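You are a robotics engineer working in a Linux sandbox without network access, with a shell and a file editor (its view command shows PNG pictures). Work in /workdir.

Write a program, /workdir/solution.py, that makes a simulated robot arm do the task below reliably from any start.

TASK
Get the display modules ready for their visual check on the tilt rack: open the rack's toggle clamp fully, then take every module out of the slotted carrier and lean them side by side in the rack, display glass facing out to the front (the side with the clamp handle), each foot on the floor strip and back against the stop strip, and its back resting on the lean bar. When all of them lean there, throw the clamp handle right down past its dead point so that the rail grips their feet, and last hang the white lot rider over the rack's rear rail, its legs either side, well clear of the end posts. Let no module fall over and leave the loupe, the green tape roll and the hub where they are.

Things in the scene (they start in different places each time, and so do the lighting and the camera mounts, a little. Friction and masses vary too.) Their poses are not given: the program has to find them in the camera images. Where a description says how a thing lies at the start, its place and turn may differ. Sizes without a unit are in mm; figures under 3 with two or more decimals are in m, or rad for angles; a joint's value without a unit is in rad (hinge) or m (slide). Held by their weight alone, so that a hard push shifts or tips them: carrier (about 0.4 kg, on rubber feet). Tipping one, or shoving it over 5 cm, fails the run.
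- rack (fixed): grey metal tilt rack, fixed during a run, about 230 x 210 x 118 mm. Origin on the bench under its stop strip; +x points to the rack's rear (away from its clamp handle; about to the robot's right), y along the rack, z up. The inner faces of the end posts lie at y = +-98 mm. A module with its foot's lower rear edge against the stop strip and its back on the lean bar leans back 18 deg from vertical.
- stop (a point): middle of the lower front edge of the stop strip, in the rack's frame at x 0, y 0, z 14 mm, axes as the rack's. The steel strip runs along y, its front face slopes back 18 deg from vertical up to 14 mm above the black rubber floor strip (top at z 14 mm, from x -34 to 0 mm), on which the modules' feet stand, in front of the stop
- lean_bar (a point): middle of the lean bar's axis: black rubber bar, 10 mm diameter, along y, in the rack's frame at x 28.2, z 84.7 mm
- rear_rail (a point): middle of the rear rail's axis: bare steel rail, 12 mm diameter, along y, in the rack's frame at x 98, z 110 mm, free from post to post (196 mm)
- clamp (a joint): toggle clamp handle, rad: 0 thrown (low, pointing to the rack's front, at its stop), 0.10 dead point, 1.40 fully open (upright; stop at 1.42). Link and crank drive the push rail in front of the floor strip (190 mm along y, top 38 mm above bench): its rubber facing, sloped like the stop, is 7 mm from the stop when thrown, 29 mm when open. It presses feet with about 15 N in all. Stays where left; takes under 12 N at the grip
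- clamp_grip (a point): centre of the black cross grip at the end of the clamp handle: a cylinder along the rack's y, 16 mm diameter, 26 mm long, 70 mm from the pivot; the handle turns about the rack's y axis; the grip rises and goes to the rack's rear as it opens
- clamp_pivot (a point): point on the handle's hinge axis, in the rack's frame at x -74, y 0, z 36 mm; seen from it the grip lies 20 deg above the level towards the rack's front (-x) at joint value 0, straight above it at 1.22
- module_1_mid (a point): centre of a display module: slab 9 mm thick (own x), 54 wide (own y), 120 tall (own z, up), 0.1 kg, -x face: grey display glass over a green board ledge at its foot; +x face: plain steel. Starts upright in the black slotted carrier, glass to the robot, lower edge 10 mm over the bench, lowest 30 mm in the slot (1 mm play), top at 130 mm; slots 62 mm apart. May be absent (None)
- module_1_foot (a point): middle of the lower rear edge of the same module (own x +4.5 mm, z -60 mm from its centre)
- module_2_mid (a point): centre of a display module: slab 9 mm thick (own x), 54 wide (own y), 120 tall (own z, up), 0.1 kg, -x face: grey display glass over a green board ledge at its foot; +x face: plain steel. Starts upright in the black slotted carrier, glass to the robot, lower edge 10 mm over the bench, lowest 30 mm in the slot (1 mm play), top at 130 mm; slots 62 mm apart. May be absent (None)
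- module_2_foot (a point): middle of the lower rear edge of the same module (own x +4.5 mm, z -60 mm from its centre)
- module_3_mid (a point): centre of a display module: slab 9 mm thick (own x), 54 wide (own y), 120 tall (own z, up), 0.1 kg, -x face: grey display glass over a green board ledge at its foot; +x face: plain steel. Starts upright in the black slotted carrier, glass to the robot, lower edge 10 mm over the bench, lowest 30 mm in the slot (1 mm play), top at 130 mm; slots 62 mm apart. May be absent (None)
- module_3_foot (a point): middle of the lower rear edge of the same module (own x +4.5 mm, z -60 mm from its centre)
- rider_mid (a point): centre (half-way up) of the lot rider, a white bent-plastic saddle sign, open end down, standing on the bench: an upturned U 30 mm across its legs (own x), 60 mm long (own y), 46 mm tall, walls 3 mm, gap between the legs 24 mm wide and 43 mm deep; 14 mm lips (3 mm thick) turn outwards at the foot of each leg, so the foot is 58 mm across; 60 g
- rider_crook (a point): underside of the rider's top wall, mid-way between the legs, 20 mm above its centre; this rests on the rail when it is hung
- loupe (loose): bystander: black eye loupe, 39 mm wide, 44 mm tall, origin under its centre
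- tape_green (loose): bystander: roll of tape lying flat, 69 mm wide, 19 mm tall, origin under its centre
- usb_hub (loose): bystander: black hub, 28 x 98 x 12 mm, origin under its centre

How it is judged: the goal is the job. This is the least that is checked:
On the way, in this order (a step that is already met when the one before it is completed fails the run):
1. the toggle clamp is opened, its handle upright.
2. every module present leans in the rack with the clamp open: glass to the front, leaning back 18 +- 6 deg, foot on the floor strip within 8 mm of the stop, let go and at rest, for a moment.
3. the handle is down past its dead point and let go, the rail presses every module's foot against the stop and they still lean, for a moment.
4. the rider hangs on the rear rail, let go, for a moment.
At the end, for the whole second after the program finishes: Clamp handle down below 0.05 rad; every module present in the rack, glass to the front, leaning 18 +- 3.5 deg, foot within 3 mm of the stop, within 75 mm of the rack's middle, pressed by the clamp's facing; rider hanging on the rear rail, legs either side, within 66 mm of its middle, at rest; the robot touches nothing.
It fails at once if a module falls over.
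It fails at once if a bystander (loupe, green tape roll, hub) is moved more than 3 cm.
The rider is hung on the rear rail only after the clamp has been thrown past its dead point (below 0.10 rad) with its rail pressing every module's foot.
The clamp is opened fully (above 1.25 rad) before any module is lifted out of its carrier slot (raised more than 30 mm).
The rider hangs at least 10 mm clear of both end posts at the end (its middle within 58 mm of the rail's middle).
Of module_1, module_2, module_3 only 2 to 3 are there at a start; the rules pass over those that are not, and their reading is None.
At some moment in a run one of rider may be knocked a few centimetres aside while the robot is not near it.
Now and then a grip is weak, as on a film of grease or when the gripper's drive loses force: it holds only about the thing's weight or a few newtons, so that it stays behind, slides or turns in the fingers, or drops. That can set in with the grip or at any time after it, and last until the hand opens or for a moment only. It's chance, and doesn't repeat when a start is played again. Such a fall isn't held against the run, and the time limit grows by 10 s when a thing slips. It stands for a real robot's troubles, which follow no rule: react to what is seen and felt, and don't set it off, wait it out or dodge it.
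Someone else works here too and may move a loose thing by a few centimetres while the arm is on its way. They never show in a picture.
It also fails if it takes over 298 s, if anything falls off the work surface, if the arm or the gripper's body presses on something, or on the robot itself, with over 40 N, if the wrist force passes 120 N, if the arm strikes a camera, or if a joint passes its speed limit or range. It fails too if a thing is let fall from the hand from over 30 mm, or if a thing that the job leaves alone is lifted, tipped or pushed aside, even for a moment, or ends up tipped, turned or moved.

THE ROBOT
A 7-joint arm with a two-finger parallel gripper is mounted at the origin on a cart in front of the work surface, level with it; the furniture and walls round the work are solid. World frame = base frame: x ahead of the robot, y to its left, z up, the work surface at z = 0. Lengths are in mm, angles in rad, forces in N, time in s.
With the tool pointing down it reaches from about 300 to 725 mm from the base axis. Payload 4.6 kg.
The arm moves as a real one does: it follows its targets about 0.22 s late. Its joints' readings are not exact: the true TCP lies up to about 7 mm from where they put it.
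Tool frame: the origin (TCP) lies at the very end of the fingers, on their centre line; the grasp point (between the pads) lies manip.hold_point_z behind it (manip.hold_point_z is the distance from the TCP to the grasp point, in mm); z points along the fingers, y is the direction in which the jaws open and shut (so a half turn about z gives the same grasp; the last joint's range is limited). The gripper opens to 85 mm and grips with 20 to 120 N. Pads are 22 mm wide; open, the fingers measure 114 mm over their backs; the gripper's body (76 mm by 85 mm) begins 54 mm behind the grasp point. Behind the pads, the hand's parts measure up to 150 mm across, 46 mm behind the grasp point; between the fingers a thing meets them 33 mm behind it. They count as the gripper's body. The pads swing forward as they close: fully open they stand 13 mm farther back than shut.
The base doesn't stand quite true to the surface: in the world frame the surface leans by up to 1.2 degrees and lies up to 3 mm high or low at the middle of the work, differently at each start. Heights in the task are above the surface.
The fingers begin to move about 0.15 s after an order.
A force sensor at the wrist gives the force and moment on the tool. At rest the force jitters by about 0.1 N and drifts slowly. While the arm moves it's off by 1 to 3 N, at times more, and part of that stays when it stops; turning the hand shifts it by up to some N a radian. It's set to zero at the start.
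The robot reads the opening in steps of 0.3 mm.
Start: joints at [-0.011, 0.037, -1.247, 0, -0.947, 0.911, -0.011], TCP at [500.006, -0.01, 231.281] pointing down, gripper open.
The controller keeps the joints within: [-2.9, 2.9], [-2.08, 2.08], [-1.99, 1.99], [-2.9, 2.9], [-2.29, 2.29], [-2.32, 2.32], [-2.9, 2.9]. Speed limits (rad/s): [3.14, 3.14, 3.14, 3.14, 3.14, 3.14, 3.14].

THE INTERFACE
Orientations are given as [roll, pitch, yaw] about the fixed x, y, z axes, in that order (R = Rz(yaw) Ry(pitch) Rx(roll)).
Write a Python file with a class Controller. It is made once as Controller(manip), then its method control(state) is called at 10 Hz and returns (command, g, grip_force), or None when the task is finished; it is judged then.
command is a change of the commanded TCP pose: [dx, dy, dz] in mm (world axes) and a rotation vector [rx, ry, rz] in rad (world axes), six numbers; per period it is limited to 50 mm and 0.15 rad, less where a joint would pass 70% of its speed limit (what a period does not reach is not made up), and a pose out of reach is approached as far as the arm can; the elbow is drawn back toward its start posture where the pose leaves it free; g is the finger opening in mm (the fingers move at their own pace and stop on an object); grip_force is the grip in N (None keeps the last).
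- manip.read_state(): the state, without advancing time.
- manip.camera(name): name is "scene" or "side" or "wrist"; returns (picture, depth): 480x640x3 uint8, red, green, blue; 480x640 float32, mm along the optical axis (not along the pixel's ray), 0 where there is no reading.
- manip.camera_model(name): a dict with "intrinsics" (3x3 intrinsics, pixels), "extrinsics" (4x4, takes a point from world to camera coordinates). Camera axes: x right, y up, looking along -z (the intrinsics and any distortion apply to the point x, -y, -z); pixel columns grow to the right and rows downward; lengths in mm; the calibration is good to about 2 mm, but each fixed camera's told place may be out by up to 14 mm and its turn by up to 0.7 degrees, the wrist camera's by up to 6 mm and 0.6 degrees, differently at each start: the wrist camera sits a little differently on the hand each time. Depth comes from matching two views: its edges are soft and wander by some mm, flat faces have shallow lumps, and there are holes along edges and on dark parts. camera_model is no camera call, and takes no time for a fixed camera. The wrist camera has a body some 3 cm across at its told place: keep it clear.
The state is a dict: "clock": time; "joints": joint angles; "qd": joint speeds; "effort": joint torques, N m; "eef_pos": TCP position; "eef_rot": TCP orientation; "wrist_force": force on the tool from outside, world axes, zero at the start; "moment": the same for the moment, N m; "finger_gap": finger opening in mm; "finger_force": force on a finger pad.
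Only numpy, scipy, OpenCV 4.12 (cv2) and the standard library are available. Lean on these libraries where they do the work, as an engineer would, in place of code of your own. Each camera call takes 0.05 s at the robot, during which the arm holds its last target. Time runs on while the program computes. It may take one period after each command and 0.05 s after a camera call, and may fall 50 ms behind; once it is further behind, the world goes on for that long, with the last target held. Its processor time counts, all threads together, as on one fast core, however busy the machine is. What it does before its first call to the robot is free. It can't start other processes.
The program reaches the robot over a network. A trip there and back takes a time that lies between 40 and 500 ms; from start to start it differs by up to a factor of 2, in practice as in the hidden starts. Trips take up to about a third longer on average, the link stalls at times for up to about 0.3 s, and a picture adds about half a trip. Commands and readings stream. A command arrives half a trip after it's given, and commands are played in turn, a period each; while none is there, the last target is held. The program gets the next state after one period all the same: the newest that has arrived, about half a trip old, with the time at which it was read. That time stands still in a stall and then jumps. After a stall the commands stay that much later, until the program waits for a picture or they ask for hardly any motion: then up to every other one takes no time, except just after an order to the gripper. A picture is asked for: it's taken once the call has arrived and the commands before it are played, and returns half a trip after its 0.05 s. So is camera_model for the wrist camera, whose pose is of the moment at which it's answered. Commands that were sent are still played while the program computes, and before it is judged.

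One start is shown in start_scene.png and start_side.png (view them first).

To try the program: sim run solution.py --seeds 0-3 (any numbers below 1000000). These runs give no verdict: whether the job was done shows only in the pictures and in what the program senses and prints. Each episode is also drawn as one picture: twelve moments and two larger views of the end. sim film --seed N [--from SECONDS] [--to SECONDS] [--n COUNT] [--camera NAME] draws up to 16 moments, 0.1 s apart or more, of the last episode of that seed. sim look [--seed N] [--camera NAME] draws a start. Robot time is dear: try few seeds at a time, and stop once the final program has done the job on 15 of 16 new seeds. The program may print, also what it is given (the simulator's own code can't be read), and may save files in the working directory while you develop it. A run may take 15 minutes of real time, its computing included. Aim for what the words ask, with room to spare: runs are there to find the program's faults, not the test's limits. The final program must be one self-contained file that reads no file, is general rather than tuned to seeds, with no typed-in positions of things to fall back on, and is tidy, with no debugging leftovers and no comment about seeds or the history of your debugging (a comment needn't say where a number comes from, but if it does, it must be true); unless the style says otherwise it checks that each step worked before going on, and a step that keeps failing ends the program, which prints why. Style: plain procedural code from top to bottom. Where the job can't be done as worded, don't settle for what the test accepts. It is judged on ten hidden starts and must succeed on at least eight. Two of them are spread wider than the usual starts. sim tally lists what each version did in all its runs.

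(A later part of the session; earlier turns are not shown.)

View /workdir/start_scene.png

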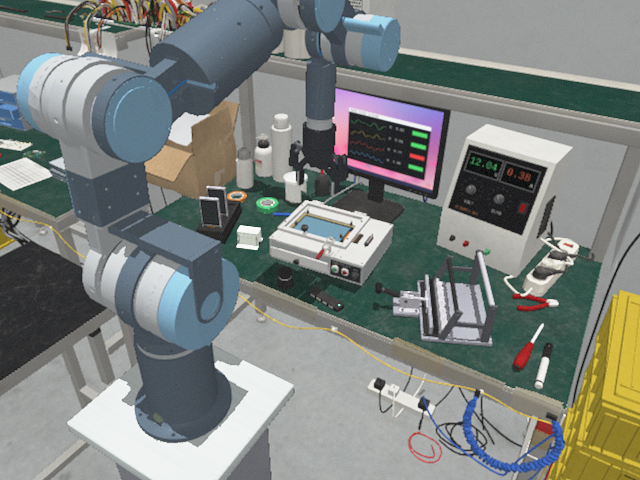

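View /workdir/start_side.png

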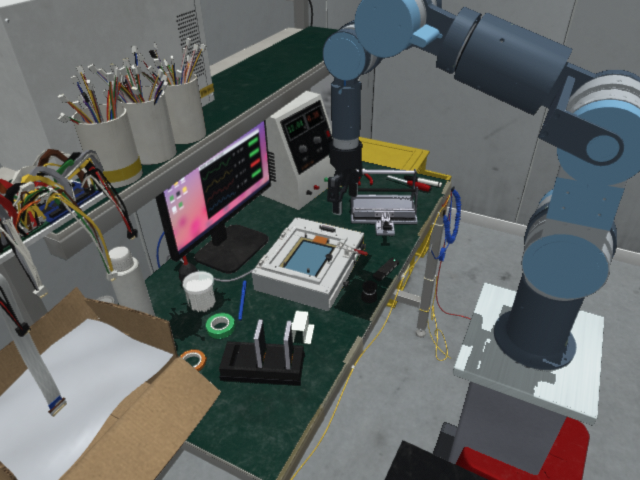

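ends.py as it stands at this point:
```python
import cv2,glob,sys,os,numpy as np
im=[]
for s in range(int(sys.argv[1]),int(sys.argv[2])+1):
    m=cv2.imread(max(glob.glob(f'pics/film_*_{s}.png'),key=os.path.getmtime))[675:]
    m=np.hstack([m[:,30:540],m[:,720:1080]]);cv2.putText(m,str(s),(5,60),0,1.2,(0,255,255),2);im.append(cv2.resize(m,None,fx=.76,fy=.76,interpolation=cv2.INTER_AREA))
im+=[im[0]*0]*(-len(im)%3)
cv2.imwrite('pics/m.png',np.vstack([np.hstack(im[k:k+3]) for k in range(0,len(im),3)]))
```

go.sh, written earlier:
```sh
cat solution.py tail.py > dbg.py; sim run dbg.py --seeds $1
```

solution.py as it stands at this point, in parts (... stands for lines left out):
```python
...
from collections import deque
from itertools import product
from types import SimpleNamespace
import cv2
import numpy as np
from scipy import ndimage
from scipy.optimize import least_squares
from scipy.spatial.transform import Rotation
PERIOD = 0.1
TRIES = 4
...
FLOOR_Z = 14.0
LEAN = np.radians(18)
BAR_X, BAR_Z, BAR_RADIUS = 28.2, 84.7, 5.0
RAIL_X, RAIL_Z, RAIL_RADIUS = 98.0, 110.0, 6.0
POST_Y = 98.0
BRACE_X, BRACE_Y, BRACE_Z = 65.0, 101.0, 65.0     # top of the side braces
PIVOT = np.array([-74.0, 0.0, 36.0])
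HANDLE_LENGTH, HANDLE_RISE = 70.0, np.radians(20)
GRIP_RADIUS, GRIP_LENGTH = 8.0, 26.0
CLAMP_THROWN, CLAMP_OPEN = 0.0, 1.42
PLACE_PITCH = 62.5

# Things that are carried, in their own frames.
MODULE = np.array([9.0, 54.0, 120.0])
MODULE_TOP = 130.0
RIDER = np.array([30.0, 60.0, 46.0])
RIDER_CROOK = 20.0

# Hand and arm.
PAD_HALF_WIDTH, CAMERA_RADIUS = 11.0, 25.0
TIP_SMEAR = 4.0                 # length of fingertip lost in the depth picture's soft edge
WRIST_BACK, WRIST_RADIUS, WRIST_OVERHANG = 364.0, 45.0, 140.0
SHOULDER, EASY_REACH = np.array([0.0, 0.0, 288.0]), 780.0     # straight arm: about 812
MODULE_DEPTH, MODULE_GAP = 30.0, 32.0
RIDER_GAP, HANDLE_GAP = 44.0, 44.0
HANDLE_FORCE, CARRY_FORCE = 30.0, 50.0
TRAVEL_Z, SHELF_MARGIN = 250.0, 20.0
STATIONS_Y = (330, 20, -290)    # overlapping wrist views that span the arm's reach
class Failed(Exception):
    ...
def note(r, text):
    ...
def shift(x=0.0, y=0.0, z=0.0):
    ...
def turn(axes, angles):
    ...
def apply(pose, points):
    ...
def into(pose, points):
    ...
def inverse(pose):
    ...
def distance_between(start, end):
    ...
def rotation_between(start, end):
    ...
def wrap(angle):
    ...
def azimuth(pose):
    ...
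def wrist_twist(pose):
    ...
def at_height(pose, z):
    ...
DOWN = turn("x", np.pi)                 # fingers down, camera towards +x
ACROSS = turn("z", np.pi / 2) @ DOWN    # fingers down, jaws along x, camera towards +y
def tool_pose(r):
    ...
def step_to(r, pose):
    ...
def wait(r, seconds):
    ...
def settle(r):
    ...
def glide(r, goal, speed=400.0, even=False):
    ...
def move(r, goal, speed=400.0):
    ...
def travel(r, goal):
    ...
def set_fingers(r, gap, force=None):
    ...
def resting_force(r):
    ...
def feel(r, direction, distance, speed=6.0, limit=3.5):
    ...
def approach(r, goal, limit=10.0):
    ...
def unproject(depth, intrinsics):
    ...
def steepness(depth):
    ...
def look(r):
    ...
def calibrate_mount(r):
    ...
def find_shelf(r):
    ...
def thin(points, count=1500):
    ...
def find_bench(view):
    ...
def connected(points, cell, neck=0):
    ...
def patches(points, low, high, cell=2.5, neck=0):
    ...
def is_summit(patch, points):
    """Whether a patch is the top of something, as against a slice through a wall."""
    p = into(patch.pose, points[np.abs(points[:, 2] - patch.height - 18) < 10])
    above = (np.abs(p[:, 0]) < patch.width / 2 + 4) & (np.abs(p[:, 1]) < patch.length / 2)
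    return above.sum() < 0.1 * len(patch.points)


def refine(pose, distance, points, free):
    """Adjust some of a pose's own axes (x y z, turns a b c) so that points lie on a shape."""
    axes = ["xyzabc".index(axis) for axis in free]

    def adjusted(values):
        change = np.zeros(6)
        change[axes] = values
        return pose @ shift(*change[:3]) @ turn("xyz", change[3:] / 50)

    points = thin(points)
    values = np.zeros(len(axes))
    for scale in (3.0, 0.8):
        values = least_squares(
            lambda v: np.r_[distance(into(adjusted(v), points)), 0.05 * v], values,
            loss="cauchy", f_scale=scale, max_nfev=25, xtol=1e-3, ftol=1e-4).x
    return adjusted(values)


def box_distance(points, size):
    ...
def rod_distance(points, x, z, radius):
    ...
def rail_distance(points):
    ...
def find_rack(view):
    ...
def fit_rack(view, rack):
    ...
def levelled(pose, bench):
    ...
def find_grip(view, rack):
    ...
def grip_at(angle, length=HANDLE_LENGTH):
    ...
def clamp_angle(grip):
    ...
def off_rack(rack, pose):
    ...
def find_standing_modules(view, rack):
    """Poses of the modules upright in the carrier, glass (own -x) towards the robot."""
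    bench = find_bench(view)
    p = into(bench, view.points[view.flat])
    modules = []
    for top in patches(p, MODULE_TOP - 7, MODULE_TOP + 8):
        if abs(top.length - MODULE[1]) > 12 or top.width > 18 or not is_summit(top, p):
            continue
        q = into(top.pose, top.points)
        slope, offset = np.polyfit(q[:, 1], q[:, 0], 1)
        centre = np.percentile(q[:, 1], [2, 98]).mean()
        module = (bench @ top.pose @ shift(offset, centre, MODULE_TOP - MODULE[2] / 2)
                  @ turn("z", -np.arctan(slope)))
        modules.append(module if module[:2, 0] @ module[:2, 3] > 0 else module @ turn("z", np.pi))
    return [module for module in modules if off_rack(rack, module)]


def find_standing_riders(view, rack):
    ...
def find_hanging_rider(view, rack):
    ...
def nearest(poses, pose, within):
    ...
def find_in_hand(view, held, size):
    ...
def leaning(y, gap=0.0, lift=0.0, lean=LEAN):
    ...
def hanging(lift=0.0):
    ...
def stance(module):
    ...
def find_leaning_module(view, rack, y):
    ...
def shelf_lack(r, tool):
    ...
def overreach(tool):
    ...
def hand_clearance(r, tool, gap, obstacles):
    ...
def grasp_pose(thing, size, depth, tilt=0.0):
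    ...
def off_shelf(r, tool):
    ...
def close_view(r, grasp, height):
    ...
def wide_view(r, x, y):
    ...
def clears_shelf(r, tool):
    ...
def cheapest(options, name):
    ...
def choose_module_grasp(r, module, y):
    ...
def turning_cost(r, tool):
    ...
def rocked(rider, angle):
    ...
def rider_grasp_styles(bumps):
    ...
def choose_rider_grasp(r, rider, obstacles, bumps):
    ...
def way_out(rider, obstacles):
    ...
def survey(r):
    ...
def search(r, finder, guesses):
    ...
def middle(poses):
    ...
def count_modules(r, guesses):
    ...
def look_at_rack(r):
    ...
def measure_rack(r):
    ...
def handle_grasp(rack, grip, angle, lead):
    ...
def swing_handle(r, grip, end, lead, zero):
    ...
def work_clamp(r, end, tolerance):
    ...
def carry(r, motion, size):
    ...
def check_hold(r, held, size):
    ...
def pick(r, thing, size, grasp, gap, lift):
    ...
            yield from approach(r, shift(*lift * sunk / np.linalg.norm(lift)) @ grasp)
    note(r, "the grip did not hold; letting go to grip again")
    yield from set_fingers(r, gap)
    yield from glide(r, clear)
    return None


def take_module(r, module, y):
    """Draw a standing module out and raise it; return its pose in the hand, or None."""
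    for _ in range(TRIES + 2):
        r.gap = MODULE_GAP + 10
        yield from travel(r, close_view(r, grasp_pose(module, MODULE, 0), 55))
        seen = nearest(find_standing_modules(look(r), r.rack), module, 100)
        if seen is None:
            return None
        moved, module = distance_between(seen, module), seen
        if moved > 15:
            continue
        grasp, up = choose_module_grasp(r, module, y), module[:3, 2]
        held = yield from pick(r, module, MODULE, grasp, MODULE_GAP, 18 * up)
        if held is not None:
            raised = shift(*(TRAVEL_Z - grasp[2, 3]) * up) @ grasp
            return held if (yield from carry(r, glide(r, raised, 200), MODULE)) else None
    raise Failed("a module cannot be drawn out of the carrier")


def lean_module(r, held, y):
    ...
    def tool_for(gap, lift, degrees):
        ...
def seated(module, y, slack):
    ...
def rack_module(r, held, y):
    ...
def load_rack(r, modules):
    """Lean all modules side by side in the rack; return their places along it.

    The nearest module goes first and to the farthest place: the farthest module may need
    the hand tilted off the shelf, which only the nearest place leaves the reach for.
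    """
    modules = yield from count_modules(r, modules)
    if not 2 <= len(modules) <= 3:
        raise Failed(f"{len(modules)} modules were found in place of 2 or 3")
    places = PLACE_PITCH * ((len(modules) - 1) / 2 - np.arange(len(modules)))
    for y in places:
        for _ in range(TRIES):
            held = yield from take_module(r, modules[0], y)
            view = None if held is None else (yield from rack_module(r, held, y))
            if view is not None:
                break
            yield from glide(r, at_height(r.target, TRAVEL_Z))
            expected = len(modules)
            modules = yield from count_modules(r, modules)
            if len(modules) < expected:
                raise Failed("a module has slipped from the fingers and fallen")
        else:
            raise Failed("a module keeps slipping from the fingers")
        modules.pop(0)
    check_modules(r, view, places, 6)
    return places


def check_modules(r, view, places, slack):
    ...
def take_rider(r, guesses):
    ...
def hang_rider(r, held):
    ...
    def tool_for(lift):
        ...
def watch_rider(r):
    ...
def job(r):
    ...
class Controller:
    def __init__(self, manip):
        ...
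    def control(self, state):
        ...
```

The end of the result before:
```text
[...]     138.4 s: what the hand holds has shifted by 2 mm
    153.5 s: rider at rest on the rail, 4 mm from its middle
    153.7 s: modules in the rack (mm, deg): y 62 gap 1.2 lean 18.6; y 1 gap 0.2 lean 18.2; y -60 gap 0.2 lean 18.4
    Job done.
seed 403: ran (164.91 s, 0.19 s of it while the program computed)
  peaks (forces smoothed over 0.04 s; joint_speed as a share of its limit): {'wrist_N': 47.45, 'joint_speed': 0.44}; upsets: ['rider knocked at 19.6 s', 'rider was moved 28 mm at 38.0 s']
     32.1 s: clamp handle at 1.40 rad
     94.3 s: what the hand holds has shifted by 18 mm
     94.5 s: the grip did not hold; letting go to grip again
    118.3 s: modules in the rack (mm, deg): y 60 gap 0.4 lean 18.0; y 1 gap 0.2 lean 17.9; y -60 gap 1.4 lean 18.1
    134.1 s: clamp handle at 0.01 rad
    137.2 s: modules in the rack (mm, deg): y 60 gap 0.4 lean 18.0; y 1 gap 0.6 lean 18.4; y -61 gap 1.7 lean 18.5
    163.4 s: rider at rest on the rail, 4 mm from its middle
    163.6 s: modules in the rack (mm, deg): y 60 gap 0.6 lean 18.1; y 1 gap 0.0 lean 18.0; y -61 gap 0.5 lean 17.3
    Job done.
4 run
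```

```bash
cd /workdir && sim run solution.py --seeds 404-407 | grep -v -E 'drawn|printed'
```

```text
seed 404: ran (154.89 s, 0.18 s of it while the program computed)
  peaks (forces smoothed over 0.04 s; joint_speed as a share of its limit): {'wrist_N': 47.03, 'joint_speed': 0.42}; upsets: ['rider knocked at 37.6 s', 'rider was moved 27 mm at 40.5 s']
     32.4 s: clamp handle at 1.40 rad
    109.9 s: modules in the rack (mm, deg): y 61 gap 1.5 lean 18.7; y 1 gap 0.5 lean 17.9; y -60 gap 1.1 lean 18.6
    125.5 s: clamp handle at 0.02 rad
    128.8 s: modules in the rack (mm, deg): y 61 gap 0.8 lean 18.2; y 1 gap 0.0 lean 17.6; y -59 gap 0.6 lean 18.3
    153.4 s: rider at rest on the rail, 3 mm from its middle
    153.6 s: modules in the rack (mm, deg): y 62 gap 1.6 lean 18.7; y 1 gap 0.7 lean 18.0; y -60 gap 0.6 lean 18.1
    Job done.
seed 405: ran (134.24 s, 0.23 s of it while the program computed)
  peaks (forces smoothed over 0.04 s; joint_speed as a share of its limit): {'wrist_N': 47.93, 'joint_speed': 0.56}; upsets: ['rider knocked at 38.5 s']
     33.9 s: clamp handle at 1.41 rad
     87.9 s: modules in the rack (mm, deg): y 30 gap 1.0 lean 18.2; y -30 gap 1.2 lean 18.8
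    103.7 s: clamp handle at 0.01 rad
    107.1 s: modules in the rack (mm, deg): y 31 gap 1.1 lean 18.5; y -30 gap 0.7 lean 18.6
    132.7 s: rider at rest on the rail, 2 mm from its middle
    132.9 s: modules in the rack (mm, deg): y 31 gap 0.4 lean 18.0; y -30 gap 1.2 lean 18.6
    Job done.
seed 406: ran (40.33 s, 0.12 s of it while the program computed)
  peaks (forces smoothed over 0.04 s; joint_speed as a share of its limit): {'wrist_N': 35.2, 'joint_speed': 0.41}; upsets: ['rider knocked at 25.6 s']
     33.6 s: clamp handle at 1.39 rad
    Stopped: 1 modules were found in place of 2 or 3.
seed 407: ran (156.34 s, 0.26 s of it while the program computed)
  peaks (forces smoothed over 0.04 s; joint_speed as a share of its limit): {'wrist_N': 50.4, 'joint_speed': 0.42}; upsets: ['rider knocked at 24.6 s']
     33.2 s: clamp handle at 1.40 rad
    110.8 s: modules in the rack (mm, deg): y 60 gap 0.7 lean 18.1; y 2 gap 1.5 lean 18.4; y -60 gap 2.2 lean 18.7
    126.3 s: clamp handle at 0.01 rad
    129.6 s: modules in the rack (mm, deg): y 61 gap 1.3 lean 18.4; y 1 gap 1.3 lean 18.2; y -60 gap 1.6 lean 18.3
    154.8 s: rider at rest on the rail, 3 mm from its middle
    155.0 s: modules in the rack (mm, deg): y 61 gap 1.2 lean 18.3; y 1 gap 1.9 lean 18.8; y -60 gap 2.3 lean 18.9
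    Job done.
4 run
```

```bash
cd /workdir && cat go.sh tail.py lib.py; bash go.sh 406; ls -t data | head -12; ls -t pics | head -3
```

```text
(cat solution.py; echo "DROP=[$2]"; cat tail.py) > dbg.py; sim run dbg.py --seeds $1

# ---- debug wrapper
import pickle as _pk, time as _tm, inspect as _in, traceback as _tb
_LOG=[];_SH=[];_R=[None]
def _fmt(v):
    if isinstance(v,np.ndarray):
        if v.shape==(4,4): return f"[{v[:3,3].round(1)} {Rotation.from_matrix(v[:3,:3]).as_euler('xyz',degrees=True).round(1)}]"
        return str(v.round(1)) if v.size<7 else '<arr>'
    if isinstance(v,(list,tuple)): return '('+', '.join(map(_fmt,v))+')'
    if isinstance(v,SimpleNamespace): return '<ns>'
    if isinstance(v,float): return f'{v:.2f}'
    return str(v)
_TXT=[]
def _say(s): _TXT.append(f"{_R[0].state['clock']:6.1f} {s}")
def _wrap(n):
    f=globals()[n]
    if _in.isgeneratorfunction(f):
        def g(*a,**k):
            t=_R[0].state['clock'];v=yield from f(*a,**k);_say(f"{n} [{_R[0].state['clock']-t:.1f}s] -> {_fmt(v)}");return v
    else:
        def g(*a,**k):
            v=f(*a,**k);_say(f"{n} -> {_fmt(v)}");return v
    globals()[n]=g
for _n in list(globals()):
    if (_n.startswith(('find_','take_','choose_','check_','recover_','put_','pick_')) and _n!='find_bench') or _n in 'fit_rack stance clamp_angle feel approach pick set_fingers swing_handle work_clamp lean_module hang_rider search calibrate_mount'.split(): _wrap(_n)
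class _M:
    def __init__(s,m): s.m=m
    def __getattr__(s,n): return getattr(s.m,n)
    def camera(s,n):
        v=s.m.camera(n);r=_R[0];st=s.m.read_state()
        _SH.append((n,v[0],v[1],st,getattr(r,'mount',None),getattr(r,'intrinsics',None),getattr(r,'rack',None),[f.f_code.co_name for f,_ in _tb.walk_stack(None)][:4]));_pk.dump(_SH[-1],open(f'data/{_R[1]}_{len(_SH)-1}.pk','wb'));_TXT.append(f"{st['clock']:6.1f} shot {len(_SH)-1} {n}");return v
_C=Controller
class Controller(_C):
    def __init__(s,m):
        _C.__init__(s,_M(m));_R[0]=s.robot;s.id=_tm.strftime('%H%M%S')+str(_tm.time_ns())[-7:-4];print('id',s.id);_R.append(s.id);np.set_printoptions(suppress=True)
    def control(s,st):
        try: v=_C.control(s,st)
        except Exception: print(_tb.format_exc());v=None
        g=s.steps;names=[]
        while g is not None and hasattr(g,'gi_code'): names.append(g.gi_code.co_name);g=g.gi_yieldfrom
        if v is not None and DROP and s.robot.gap==0 and DROP[0][0] in names and 'carry' in names and 'pick' not in names and st['eef_pos'][1]<DROP[0][1]:
            s.dr=getattr(s,'dr',0)+1;v=(v[0],st['finger_gap']+5 if s.dr==1 else s.dg,v[2]);s.dg=v[1]
            if s.dr==3: DROP.pop(0);s.dr=0
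        _LOG.append((st,s.robot.target,s.robot.gap,[n for n in names if n!='g']))
        if len(_LOG)%20==0 or v is None: open(f'data/{s.id}.txt','w').write('\n'.join(_TXT)+'\n')
        if v is None:
            _pk.dump(_LOG,open(f'data/{s.id}.log','wb'))
        return v
from viz import *
import solution as s
from solution import *
from types import SimpleNamespace as NS
np.set_printoptions(suppress=True,linewidth=150,precision=2)
exec(open('tail.py').read().split('_TXT=[]')[0]); fmt=_fmt
def raw(i,k): return pickle.load(open(f'data/{i}_{k}.pk','rb'))
def V(i,k):
    n,rgb,dep,st,mount,K,rack,_=raw(i,k)
    r=NS(manip=NS(camera=lambda n:(rgb,dep),read_state=lambda:st),state=st,intrinsics=K,mount=mount)
    v=s.look(r);v.rack=rack;v.rgb=rgb;v.dep=dep;v.r=r;return v
def plot(p,c,x0,x1,y0,y1,sc=4,grid=10):
    m=np.full((int((y1-y0)*sc),int((x1-x0)*sc),3),(60,30,30),np.uint8)
    for g in range(int(np.ceil(x0/grid))*grid,x1,grid): m[:,int((g-x0)*sc)]=(0,160,160) if g==0 else (0,70,70)
    for g in range(int(np.ceil(y0/grid))*grid+grid,y1,grid): m[int((y1-g)*sc)]=(0,160,160) if g==0 else (0,70,70)
    ok=(p[:,0]>x0)&(p[:,0]<x1)&(p[:,1]>y0)&(p[:,1]<y1)
    m[((y1-p[ok,1])*sc).astype(int),((p[ok,0]-x0)*sc).astype(int)]=np.clip(c[ok,::-1]+70,0,255)
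    return m
def sheet(ims,n=3,f='pics/m.png',h=480,w=640):
    ims=[cv2.copyMakeBorder(i[:h,:w],0,max(h-i.shape[0],0),0,max(w-i.shape[1],0),0) for i in ims]
    ims+= [ims[0]*0]*(-len(ims)%n)
    cv2.imwrite(f,np.vstack([np.hstack(ims[k:k+n]) for k in range(0,len(ims),n)]))
seed 406: ran (40.63 s, 0.14 s of it while the program computed)
  peaks (forces smoothed over 0.04 s; joint_speed as a share of its limit): {'wrist_N': 33.9, 'joint_speed': 0.41}; upsets: ['rider knocked at 25.6 s']
  printed:
    id 093043764
     33.7 s: clamp handle at 1.40 rad
    Stopped: 1 modules were found in place of 2 or 3.
seed 406 drawn, picture: /workdir/pics/film_66_406.png
1 run
093043764.log
093043764.txt
093043764_11.pk
093043764_10.pk
093043764_9.pk
093043764_8.pk
093043764_7.pk
093043764_6.pk
093043764_5.pk
093043764_4.pk
093043764_3.pk
093043764_2.pk
film_66_406.png
film_65_407.png
film_65_406.png
```

```bash
cd /workdir && cat data/093043764.txt; python3 - <<'E'
from lib import *
i='093043764'
sheet([V(i,k).rgb[:,:,::-1].copy() for k in (4,5,6,7,10,11)])
for k in (4,5,6,11):
    v=V(i,k);b=find_bench(v);p=into(b,v.points[v.flat]);print(k,fmt(v.tool))
    for t in patches(p,123,138): print('  ',fmt(t.pose),t.length,t.width,t.height,len(t.points),is_summit(t,p))
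E
```

View /workdir/pics/m.png

```text
   1.1 set_fingers [1.1s] -> 0.00
   1.5 shot 0 wrist
   1.8 shot 1 wrist
   2.1 shot 2 wrist
   2.3 calibrate_mount [2.3s] -> None
   6.9 shot 3 wrist
   6.9 find_shelf [4.6s] -> 730.54
  10.9 shot 4 wrist
  13.4 shot 5 wrist
  15.9 shot 6 wrist
  15.9 find_rack -> None
  15.9 find_rack -> None
  15.9 find_rack -> [[ 531.5 -349.6   -0. ] [ -0.3  -0.2 -68.3]]
  15.9 find_standing_modules -> ([[490.3 277.6  75.2] [ 0.6 -0.1 19.6]], [[605.1 314.6  75.3] [ 0.6 -0.1 17.9]])
  15.9 find_standing_modules -> ()
  15.9 find_standing_modules -> ()
  15.9 find_standing_riders -> ([[562.  193.6  27.2] [ -0.6  -0.1 180. ]])
  15.9 find_standing_riders -> ([[560.  188.1  25.6] [0.1 0.  0. ]])
  15.9 find_standing_riders -> ()
  17.7 shot 7 wrist
  17.7 fit_rack -> [[ 530.4 -351.5   -1.6] [ -0.3  -0.1 -67.9]]
  20.6 shot 8 wrist
  20.6 find_grip -> [-141.1    2.5   61.2]
  20.6 clamp_angle -> 0.01
  20.6 clamp_angle -> 0.01
  23.9 approach [1.7s] -> True
  24.6 set_fingers [0.7s] -> 25.36
  24.6 clamp_angle -> 0.01
  30.2 swing_handle [5.6s] -> None
  30.9 set_fingers [0.7s] -> 44.05
  33.7 shot 9 wrist
  33.7 find_grip -> [-61.7   1.4 105.5]
  33.7 clamp_angle -> 1.40
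  33.7 clamp_angle -> 1.40
  33.7 work_clamp [16.0s] -> None
  37.3 shot 10 wrist
  37.3 find_standing_modules -> ([[490.2 276.3  75. ] [ 0.5 -0.1 19.9]], [[605.5 313.9  75.2] [ 0.5 -0.1 18.5]], [[651.9 498.8  76.7] [ 0.1 -0.5 87.7]])
  37.3 search [3.6s] -> ([[490.2 276.3  75. ] [ 0.5 -0.1 19.9]], [[605.5 313.9  75.2] [ 0.5 -0.1 18.5]], [[651.9 498.8  76.7] [ 0.1 -0.5 87.7]])
  39.3 shot 11 wrist
  39.3 find_standing_modules -> ([[606.6 316.2  74.8] [ 0.5 -0.  17.4]])
  39.3 search [1.9s] -> ([[606.6 316.2  74.8] [ 0.5 -0.  17.4]])
4 [[515.2 329.9 330.2] [180.  -8.  -0.]]
   [[489.7 278.2   0. ] [ 0.   0.  18.7]] 48.285221099853516 7.376766204833984 129.7293859576219 553 True
   [[556.1 528.1   0. ] [ 0.   0.  11.3]] 47.01470184326172 27.534160614013672 130.6393871315545 1895 False
   [[605.2 315.5   0. ] [ 0.   0.  17.7]] 48.95688247680664 6.0816168785095215 129.8132807243418 536 True
   [[645.2 500.7   0. ] [ 0.   0.  86.5]] 51.79266357421875 4.927237510681152 131.51331914278586 749 False
5 [[515.  20. 330.] [180.  -8.   0.]]
6 [[ 515.2 -289.9  330.2] [180.  -8.   0.]]
11 [[560.3 363.  330. ] [180.  -8.  -0.]]
   [[488.8 282.2   0. ] [ 0.   0.  16.6]] 38.168182373046875 7.5770697593688965 129.55982693121547 485 True
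   [[553.4 545.1   0. ] [0.  0.  7.5]] 83.13302612304688 30.24588394165039 130.10056420537907 3556 False
   [[605.9 316.6   0. ] [ 0.   0.  18.4]] 48.18318557739258 6.092318058013916 129.7739331551655 462 True
   [[669.3 498.6   0. ] [ 0.  0. 89.]] 95.1327133178711 4.082043170928955 131.7358323484806 702 False
```

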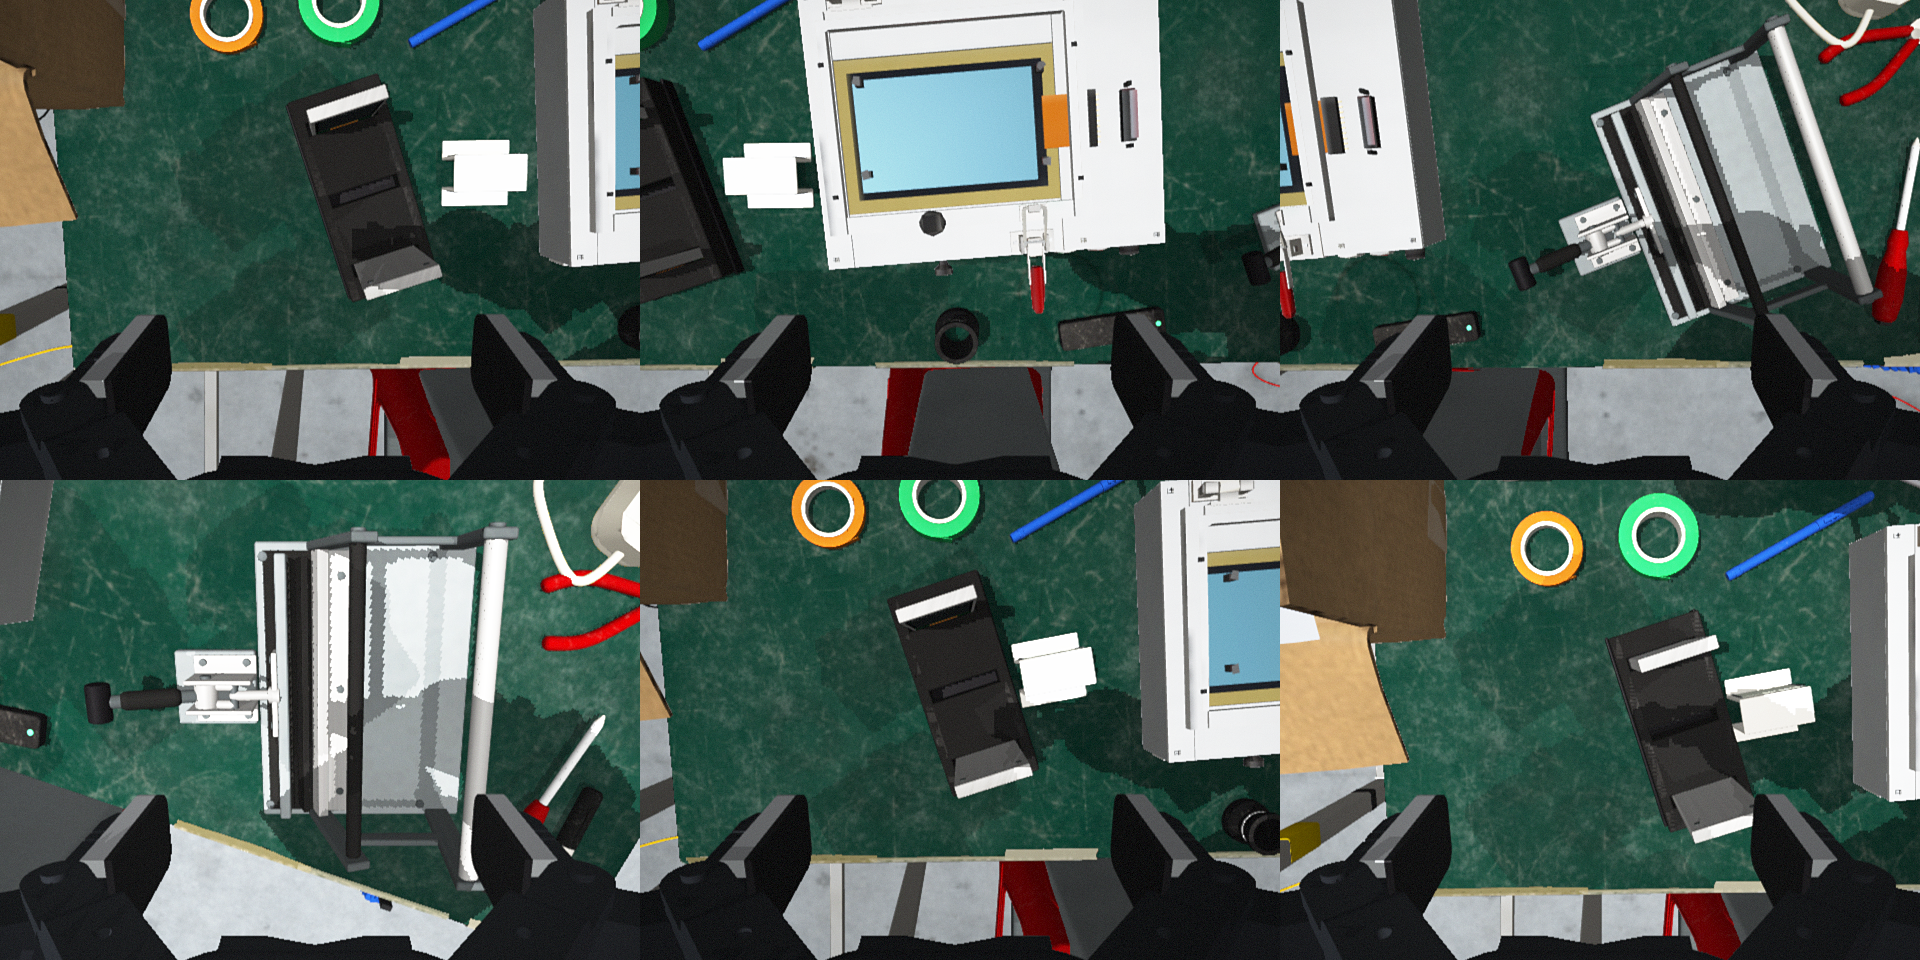

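```bash
cd /workdir && cat > t4.py <<'E'
from lib import *
import glob,re,os
rows=[]
for f in sorted(glob.glob('data/*_*.pk')):
    m=re.match(r'data/(\d+)_(\d+)\.pk',f)
    if not m: continue
    try: d=pickle.load(open(f,'rb'))
    except Exception: continue
    if len(d)!=8 or d[4] is None: continue
    who=[w for w in d[7] if w in('survey','search','take_module')]
    if not who: continue
    v=V(m[1],int(m[2]))
    try: b=find_bench(v)
    except Failed: continue
    if v.tool[1,3]<100: continue
    p=into(b,v.points[v.flat]);c=v.colours[v.flat];pa=into(b,v.points)
    for t in patches(p,123,138):
        if abs(t.length-54)>22 or t.width>18: continue
        q=into(t.pose,p);on=(abs(q[:,0])<t.width/2+.1)&(abs(q[:,1])<t.length/2+.1)&(abs(q[:,2]-130)<7)
        col=np.median(c[on],axis=0)
        base=((abs(q[:,0])<35)&(abs(q[:,1])<40)&(abs(q[:,2]-40)<4)&(abs(q[:,0])>7))
        dark=base&(c.max(1)<90)
        rows.append((m[1],int(m[2]),who[0],*t.pose[:2,3].round(),round(t.length),round(t.width,1),round(t.height,1),len(t.points),is_summit(t,p),round(col.min()/col.max(),2),base.sum(),dark.sum()))
pickle.dump(rows,open('rows.pk','wb'))
print(len(rows))
real=[r for r in rows if r[4]<430];gh=[r for r in rows if r[4]>=430]
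for k,n in zip((5,6,7,8,10,11,12),'len wid h n sat base dark'.split()): print(n,np.percentile([r[k] for r in real],[0,1,5,50,95,100]))
print('odd real');[print(r) for r in real if r[5]<45 or r[11]<100 or r[10]<.8 or not r[9]]
print('ghost');[print(r) for r in gh]
E
python3 t4.py | sed 's/np\.[a-z0-9]*//g'
```

```text
31
len [37.   37.28 38.   42.   45.   46.  ]
wid [8.4  8.43 8.5  9.   9.48 9.7 ]
h [129.5  129.5  129.5  130.1  130.62 130.9 ]
n [1276.   1281.32 1312.2  1479.   1633.6  1668.  ]
sat [0.96 0.96 0.96 1.   1.   1.  ]
base [ 9657.    9692.28  9789.   10515.   11816.   11853.  ]
dark [ 6520.   6573.2  7531.2 10089.  11638.8 11786. ]
odd real
('063518804', 12, 'take_module', (544.0), (334.0), 43, 9.3, (129.8), 1515, True_, (1.0), (11596), (10290))
('064050367', 12, 'take_module', (479.0), (399.0), 44, 8.7, (129.8), 1462, True_, (1.0), (11853), (11774))
('064050615', 12, 'take_module', (476.0), (370.0), 44, 9.0, (129.9), 1547, True_, (1.0), (11415), (11129))
('064050966', 12, 'take_module', (516.0), (376.0), 41, 9.2, (129.9), 1555, True_, (0.98), (11482), (9937))
('064050966', 17, 'take_module', (576.0), (394.0), 43, 9.3, (129.9), 1437, True_, (0.98), (10515), (6520))
('065038664', 12, 'take_module', (499.0), (409.0), 42, 8.8, (130.1), 1367, True_, (1.0), (11700), (11310))
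('065038664', 16, 'take_module', (559.0), (427.0), 42, 9.1, (130.0), 1474, True_, (1.0), (10247), (9032))
('065039289', 12, 'take_module', (490.0), (287.0), 38, 9.0, (130.3), 1427, True_, (0.96), (10576), (10559))
('070226565', 12, 'take_module', (504.0), (316.0), 39, 8.5, (130.3), 1452, True_, (1.0), (10867), (10241))
('070226565', 16, 'take_module', (566.0), (317.0), 40, 8.6, (130.3), 1295, True_, (1.0), (9869), (9111))
('070226953', 12, 'take_module', (489.0), (287.0), 37, 8.5, (130.4), 1417, True_, (0.96), (10799), (10799))
('070226953', 16, 'take_module', (551.0), (279.0), 38, 8.9, (130.4), 1338, True_, (0.98), (9798), (9798))
('070943523', 12, 'take_module', (507.0), (372.0), 44, 8.6, (130.1), 1495, True_, (0.98), (10288), (9778))
('070943523', 16, 'take_module', (562.0), (401.0), 44, 8.5, (130.1), 1433, True_, (0.99), (10261), (10194))
('070944599', 12, 'take_module', (569.0), (405.0), 42, 9.1, (129.9), 1375, True_, (0.97), (10046), (9458))
('071856745', 12, 'take_module', (519.0), (387.0), 43, 9.6, (129.5), 1656, True_, (1.0), (10440), (9130))
('072052356', 12, 'take_module', (514.0), (329.0), 43, 9.3, (130.2), 1493, True_, (1.0), (11473), (11436))
('072052356', 16, 'take_module', (577.0), (329.0), 43, 9.2, (130.3), 1570, True_, (1.0), (10168), (10008))
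('072052469', 12, 'take_module', (524.0), (391.0), 42, 8.4, (130.0), 1276, True_, (0.97), (11128), (11068))
('072053610', 12, 'take_module', (557.0), (358.0), 43, 8.6, (129.5), 1530, True_, (0.98), (10157), (10089))
('072809200', 13, 'take_module', (491.0), (423.0), 44, 9.2, (129.5), 1484, True_, (0.97), (11243), (11243))
('072809863', 13, 'take_module', (502.0), (282.0), 41, 9.1, (130.9), 1518, True_, (0.99), (11789), (11786))
('073331693', 13, 'take_module', (584.0), (402.0), 40, 8.9, (130.7), 1515, True_, (1.0), (10176), (9950))
('073837198', 14, 'take_module', (505.0), (315.0), 41, 8.6, (130.4), 1555, True_, (1.0), (10207), (9559))
('073837198', 21, 'take_module', (566.0), (318.0), 38, 8.8, (130.3), 1360, True_, (1.0), (9657), (9521))
('082522096', 12, 'take_module', (580.0), (425.0), 40, 9.7, (130.2), 1426, True_, (1.0), (9783), (8763))
ghost
('070226953', 26, 'search', (638.0), (502.0), 33, 4.1, (131.0), 338, False_, (0.51), (0), (0))
('072809200', 17, 'take_module', (546.0), (452.0), 44, 8.8, (129.6), 1444, True_, (0.97), (10169), (10169))
```

```bash
cd /workdir && ls data/*.pk | wc -l; python3 - <<'E'
from lib import *
for k in range(12): print(k,raw('093043764',k)[7])
for k in range(10,20): print(k,raw('082522096',k)[7],raw('082522096',k)[3]['eef_pos'])
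E
grep -A2 'shot 12' data/082522096.txt
```

```text
661
0 ['g', 'job', 'control', 'control']
1 ['g', 'job', 'control', 'control']
2 ['g', 'job', 'control', 'control']
3 ['g', 'job', 'control', 'control']
4 ['job', 'control', 'control', 'main']
5 ['job', 'control', 'control', 'main']
6 ['job', 'control', 'control', 'main']
7 ['measure_rack', 'job', 'control', 'control']
8 ['g', 'job', 'control', 'control']
9 ['g', 'job', 'control', 'control']
10 ['g', 'count_modules', 'load_rack', 'job']
11 ['g', 'count_modules', 'load_rack', 'job']
10 ['g', 'count_modules', 'load_rack', 'job'] [538.02 402.75 330.1 ]
11 ['g', 'load_rack', 'job', 'control'] [543.12 368.32 181.19]
12 ['g', 'pick', 'g', 'take_module'] [527.42 389.33 113.17]
13 ['g', 'lean_module', 'g', 'rack_module'] [ 532.03 -315.43  175.09]
14 ['rack_module', 'load_rack', 'job', 'control'] [ 518.22 -346.95  246.11]
15 ['g', 'load_rack', 'job', 'control'] [594.73 397.62 182.62]
16 ['g', 'pick', 'g', 'take_module'] [582.51 417.85 114.31]
17 ['g', 'lean_module', 'g', 'rack_module'] [ 472.63 -336.88  173.68]
18 ['rack_module', 'load_rack', 'job', 'control'] [ 518.27 -347.07  246.21]
19 ['g', 'job', 'control', 'control'] [ 468.94 -234.64  159.07]
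  47.6 shot 12 wrist
  47.6 find_in_hand -> [[-0.9  0.  29.5] [-180.    0.   90.]]
  47.6 check_hold -> [[-0.9  0.  29.5] [-180.    0.   90.]]
```

```bash
cd /workdir && sed -i "s/    who=\[w for.*/    who=[round(d[3]['eef_pos'][2])]/; s/    if not who: continue/    if who[0]<160 or who[0]>400 or d[3]['finger_gap']<30 or d[3]['eef_pos'][1]<-50: continue/; s/    if v.tool\[1,3\]<100: continue//; s/r\[4\]<430/r[10]>.8/; s/r\[4\]>=430/r[10]<=.8/" t4.py && python3 t4.py | sed 's/np\.[a-z0-9]*//g'
```

```text
221
len [38.   45.84 47.   50.   52.   53.  ]
wid [ 4.6   4.77  5.3   7.   10.14 10.9 ]
h [129.   129.   129.3  130.   130.68 131.  ]
n [ 288.    314.52  364.8   696.   2179.8  2494.  ]
sat [0.93 0.94 0.94 0.99 1.   1.  ]
base [ 1391.    1980.64  2122.4   5059.   11437.4  12221.  ]
dark [ 1118.    1783.28  2117.8   4798.   11071.6  11906.  ]
odd real
('093043764', 11, 330, (489.0), (282.0), 38, 7.6, (129.6), 485, True_, (0.99), (2530), (2530))
ghost
('063518804', 5, 340, (636.0), (505.0), 36, 3.8, (130.8), 369, False_, (0.56), (0), (0))
('064050367', 5, 340, (635.0), (505.0), 37, 6.6, (131.2), 531, False_, (0.5), (0), (0))
('064050615', 5, 340, (639.0), (500.0), 38, 5.1, (131.8), 415, False_, (0.55), (0), (0))
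('064050966', 5, 340, (637.0), (504.0), 35, 5.4, (130.8), 506, False_, (0.54), (0), (0))
('065038396', 5, 330, (637.0), (502.0), 43, 5.0, (130.0), 609, False_, (0.53), (0), (0))
('065038664', 5, 330, (637.0), (503.0), 41, 7.7, (131.2), 592, False_, (0.56), (3), (3))
('065039289', 5, 330, (638.0), (503.0), 36, 6.2, (131.0), 405, False_, (0.51), (0), (0))
('065039443', 5, 330, (639.0), (504.0), 42, 4.3, (130.4), 569, False_, (0.54), (0), (0))
('070226565', 5, 330, (639.0), (504.0), 42, 4.3, (130.4), 569, False_, (0.54), (0), (0))
('070226953', 26, 330, (638.0), (502.0), 33, 4.1, (131.0), 338, False_, (0.51), (0), (0))
('070226953', 5, 330, (638.0), (503.0), 36, 6.2, (131.0), 405, False_, (0.51), (0), (0))
('070943523', 19, 194, (630.0), (503.0), 35, 11.8, (131.0), 146, False_, (0.56), (0), (0))
('070943523', 21, 193, (633.0), (502.0), 36, 10.3, (131.8), 231, False_, (0.57), (0), (0))
('070943523', 23, 193, (634.0), (501.0), 37, 9.5, (129.8), 232, False_, (0.57), (0), (0))
('070943523', 5, 330, (637.0), (502.0), 43, 5.0, (130.0), 609, False_, (0.53), (0), (0))
('070944599', 15, 186, (639.0), (501.0), 40, 2.4, (130.6), 231, False_, (0.5), (0), (0))
('070944599', 22, 330, (652.0), (497.0), 61, 4.5, (124.4), 193, True_, (0.48), (0), (0))
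('070944599', 5, 330, (641.0), (499.0), 42, 3.8, (129.6), 506, False_, (0.48), (0), (0))
('071856745', 5, 330, (640.0), (501.0), 39, 6.2, (131.2), 575, False_, (0.54), (0), (0))
('072052356', 5, 330, (644.0), (500.0), 50, 3.8, (130.3), 522, False_, (0.54), (0), (0))
('072052469', 5, 330, (640.0), (504.0), 42, 6.6, (130.6), 625, False_, (0.56), (0), (0))
('072053610', 5, 330, (640.0), (504.0), 43, 5.7, (131.5), 570, False_, (0.5), (0), (0))
('072809200', 5, 330, (642.0), (504.0), 45, 3.9, (130.1), 617, False_, (0.53), (0), (0))
('072809863', 5, 330, (638.0), (505.0), 41, 5.0, (131.0), 438, False_, (0.54), (0), (0))
('072809980', 11, 330, (644.0), (502.0), 44, 2.7, (131.4), 213, False_, (0.55), (0), (0))
('072809980', 5, 330, (641.0), (501.0), 45, 5.5, (131.0), 576, False_, (0.53), (0), (0))
('073331693', 16, 181, (658.0), (499.0), 38, 2.2, (128.3), 281, False_, (0.62), (0), (0))
('073331693', 5, 330, (641.0), (506.0), 47, 3.2, (129.2), 720, False_, (0.55), (0), (0))
('073837198', 12, 330, (552.0), (516.0), 34, 13.8, (129.0), 552, False_, (0.56), (0), (0))
('073837198', 5, 330, (647.0), (503.0), 56, 4.0, (131.2), 710, False_, (0.54), (0), (0))
('082522096', 4, 330, (648.0), (503.0), 57, 3.9, (130.9), 832, False_, (0.5), (0), (0))
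('083125745', 4, 330, (647.0), (503.0), 59, 6.6, (130.5), 844, False_, (0.5), (0), (0))
('083125745', 7, 330, (554.0), (516.0), 33, 16.7, (129.5), 668, False_, (0.5), (0), (0))
('083545230', 4, 330, (647.0), (503.0), 59, 6.6, (130.5), 844, False_, (0.5), (0), (0))
('093043764', 10, 330, (652.0), (499.0), 64, 4.3, (130.0), 909, True_, (0.52), (0), (0))
('093043764', 4, 330, (645.0), (501.0), 52, 4.9, (131.5), 749, False_, (0.52), (0), (0))
```

```bash
cd /workdir && python3 - <<'E'
s=open('solution.py').read()
s=s.replace("MODULE_TOP = 130.0\n","MODULE_TOP, CARRIER_TOP = 130.0, 40.0\n")
s=s.replace('''def refine(pose, distance''','''def in_carrier(patch, points):
    """Whether the carrier's top shows round the foot of a patch."""
    p = into(patch.pose, points[np.abs(points[:, 2] - CARRIER_TOP) < 4])
    return (np.abs(p[:, :2]).max(axis=1) < 35).sum() > len(patch.points) / 2


def refine(pose, distance''')
s=s.replace('''        if abs(top.length - MODULE[1]) > 12 or top.width > 18 or not is_summit(top, p):
            continue
''','''        if abs(top.length - MODULE[1]) > 12 or top.width > 18:
            continue
        if not (is_summit(top, p) and in_carrier(top, p)):
            continue
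''')
open('solution.py','w').write(s)
E
cat > t5.py <<'E'
from lib import *
rows=pickle.load(open('rows.pk','rb'));bad=0;rat=[]
for key in sorted({r[:2] for r in rows}):
    v=V(*key);want=sum(r[:2]==key and r[10]>.8 and r[5]>=42 for r in rows)
    got=find_standing_modules(v,shift(530,-350))
    p=into(find_bench(v),v.points[v.flat])
    for t in patches(p,123,138):
        if abs(t.length-54)<12 and t.width<18 and is_summit(t,p):
            q=into(t.pose,p[abs(p[:,2]-40)<4]);rat.append((abs(q[:,:2]).max(1)<35).sum()/len(t.points))
    if want!=len(got): print(key,want,len(got))
print(np.sort(rat)[:10],len(rat))
E
python3 t5.py && sim run solution.py --seeds 406 | grep -v -E 'drawn|printed'; python3 ends.py 400 407
```

View /workdir/pics/m.png

```text
('070944599', 22) 0 1
[0.23 1.02 2.21 2.55 2.59 2.65 2.67 2.69 2.72 2.73] 186
seed 406: ran (132.67 s, 0.18 s of it while the program computed)
  peaks (forces smoothed over 0.04 s; joint_speed as a share of its limit): {'wrist_N': 42.19, 'joint_speed': 0.54}; upsets: ['rider knocked at 25.6 s']
     33.5 s: clamp handle at 1.40 rad
     86.5 s: modules in the rack (mm, deg): y 30 gap 0.9 lean 18.4; y -31 gap 0.9 lean 17.9
    102.0 s: clamp handle at 0.01 rad
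    105.3 s: modules in the rack (mm, deg): y 30 gap 0.2 lean 18.0; y -30 gap 1.3 lean 18.2
    131.1 s: rider at rest on the rail, 3 mm from its middle
    131.3 s: modules in the rack (mm, deg): y 30 gap 0.1 lean 17.9; y -31 gap 2.8 lean 19.2
    Job done.
1 run
```

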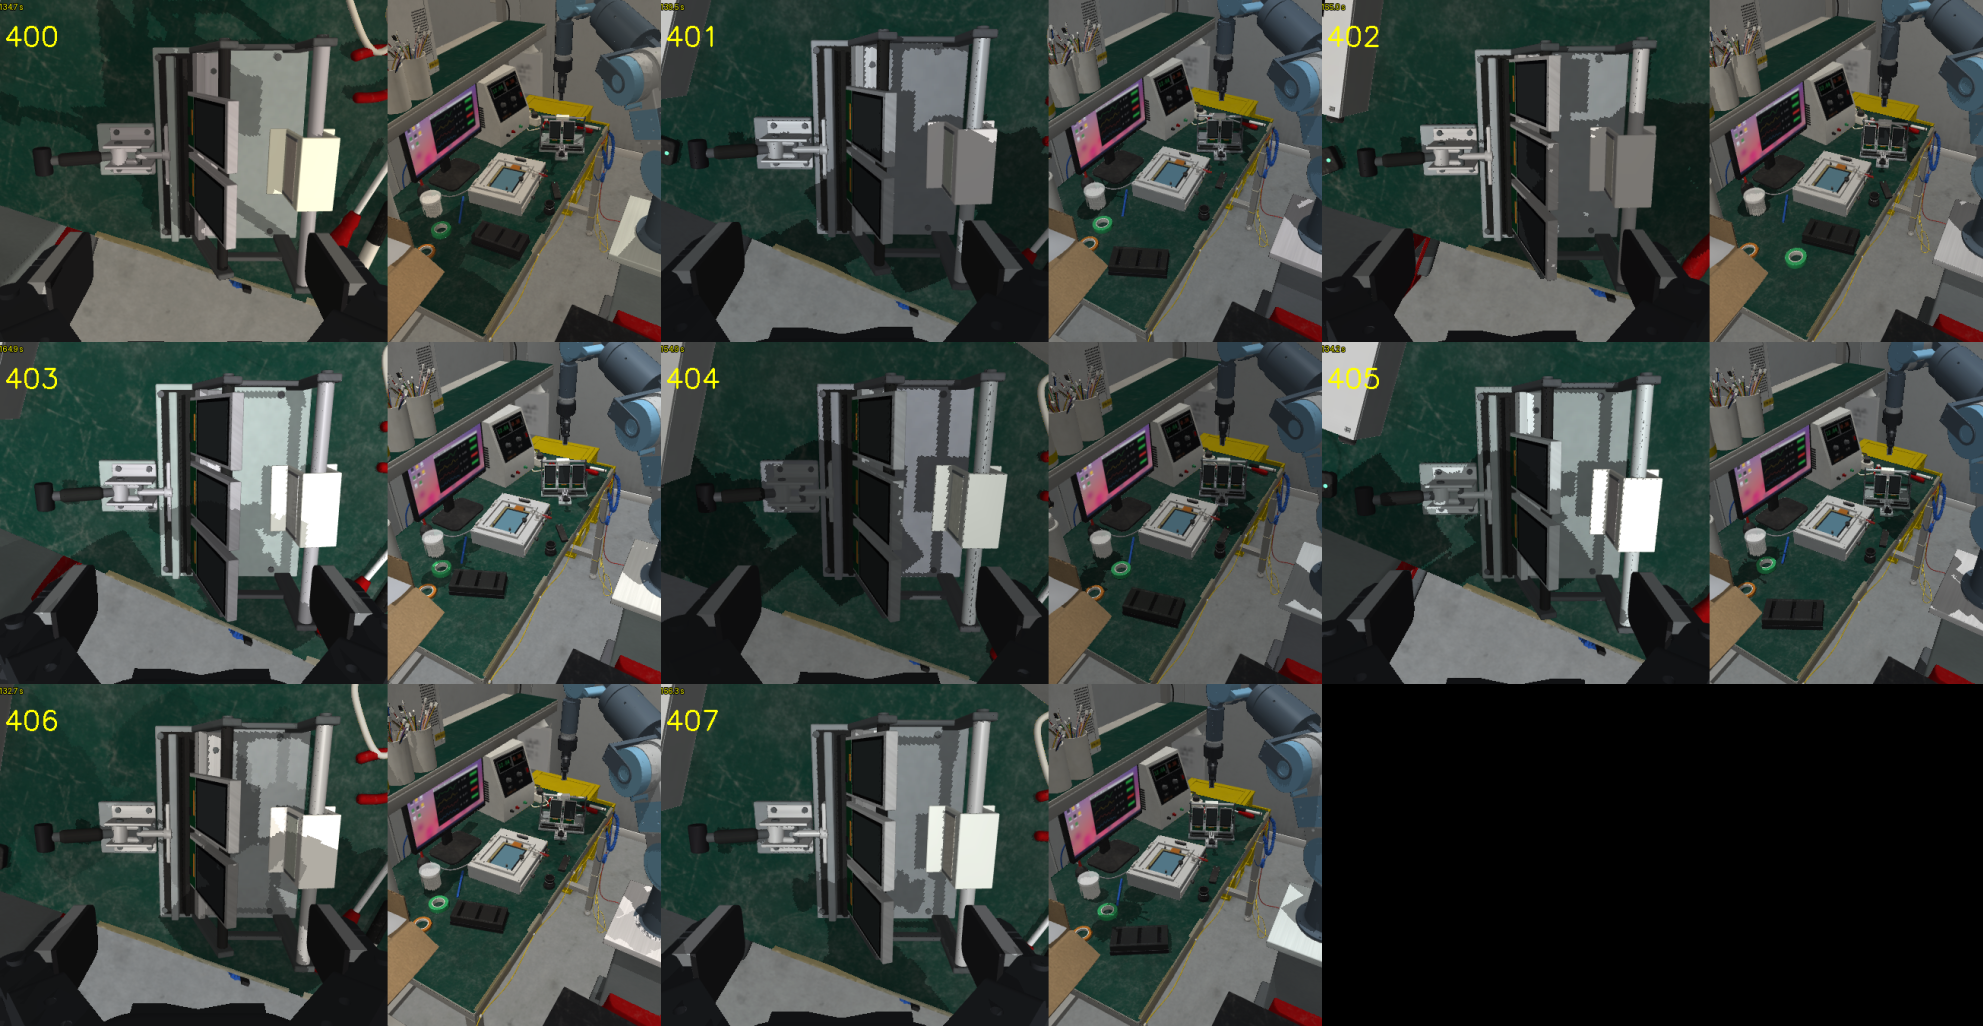

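```bash
cd /workdir && python3 - <<'E'
s=open('solution.py').read()
s=s.replace('''    """Whether the carrier's top shows round the foot of a patch."""
    p = into(patch.pose, points[np.abs(points[:, 2] - CARRIER_TOP) < 4])
    return (np.abs(p[:, :2]).max(axis=1) < 35).sum() > len(patch.points) / 2
''','''    """Whether the carrier's top shows before or behind the foot of a patch."""
    p = np.abs(into(patch.pose, points[np.abs(points[:, 2] - CARRIER_TOP) < 4]))
    beside = (p[:, 0] > 10) & (p[:, 0] < 40) & (p[:, 1] < 35)
    return beside.sum() > len(patch.points) / 4
''')
open('solution.py','w').write(s)
t=open('t5.py').read()
t=t.replace("q=into(t.pose,p[abs(p[:,2]-40)<4]);rat.append((abs(q[:,:2]).max(1)<35).sum()/len(t.points))",
"k=abs(p[:,2]-40)<4;q=abs(into(t.pose,p[k]));m=(q[:,0]>10)&(q[:,0]<40)&(q[:,1]<35);rat.append((m.sum()/len(t.points),np.median(v.colours[v.flat][k][m]) if m.any() else -1))")
t=t.replace("print(np.sort(rat)[:10],len(rat))","rat=np.array(rat);print(rat[rat[:,0].argsort()[:8]].T);print(rat[rat[:,1].argsort()[:12]].T)")
open('t5.py','w').write(t)
E
python3 t5.py
```

```text
[[  0.     0.     1.73   1.92   1.99   2.01   2.01   2.02]
 [ -1.    -1.    43.    84.   107.    72.    45.    72.  ]]
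[[ 0.    0.    3.37  3.37  2.88  3.4   4.68  7.89  6.87  7.89  4.44  4.28]
 [-1.   -1.   22.   22.   22.   22.   23.   23.   23.   23.   23.   23.  ]]
```

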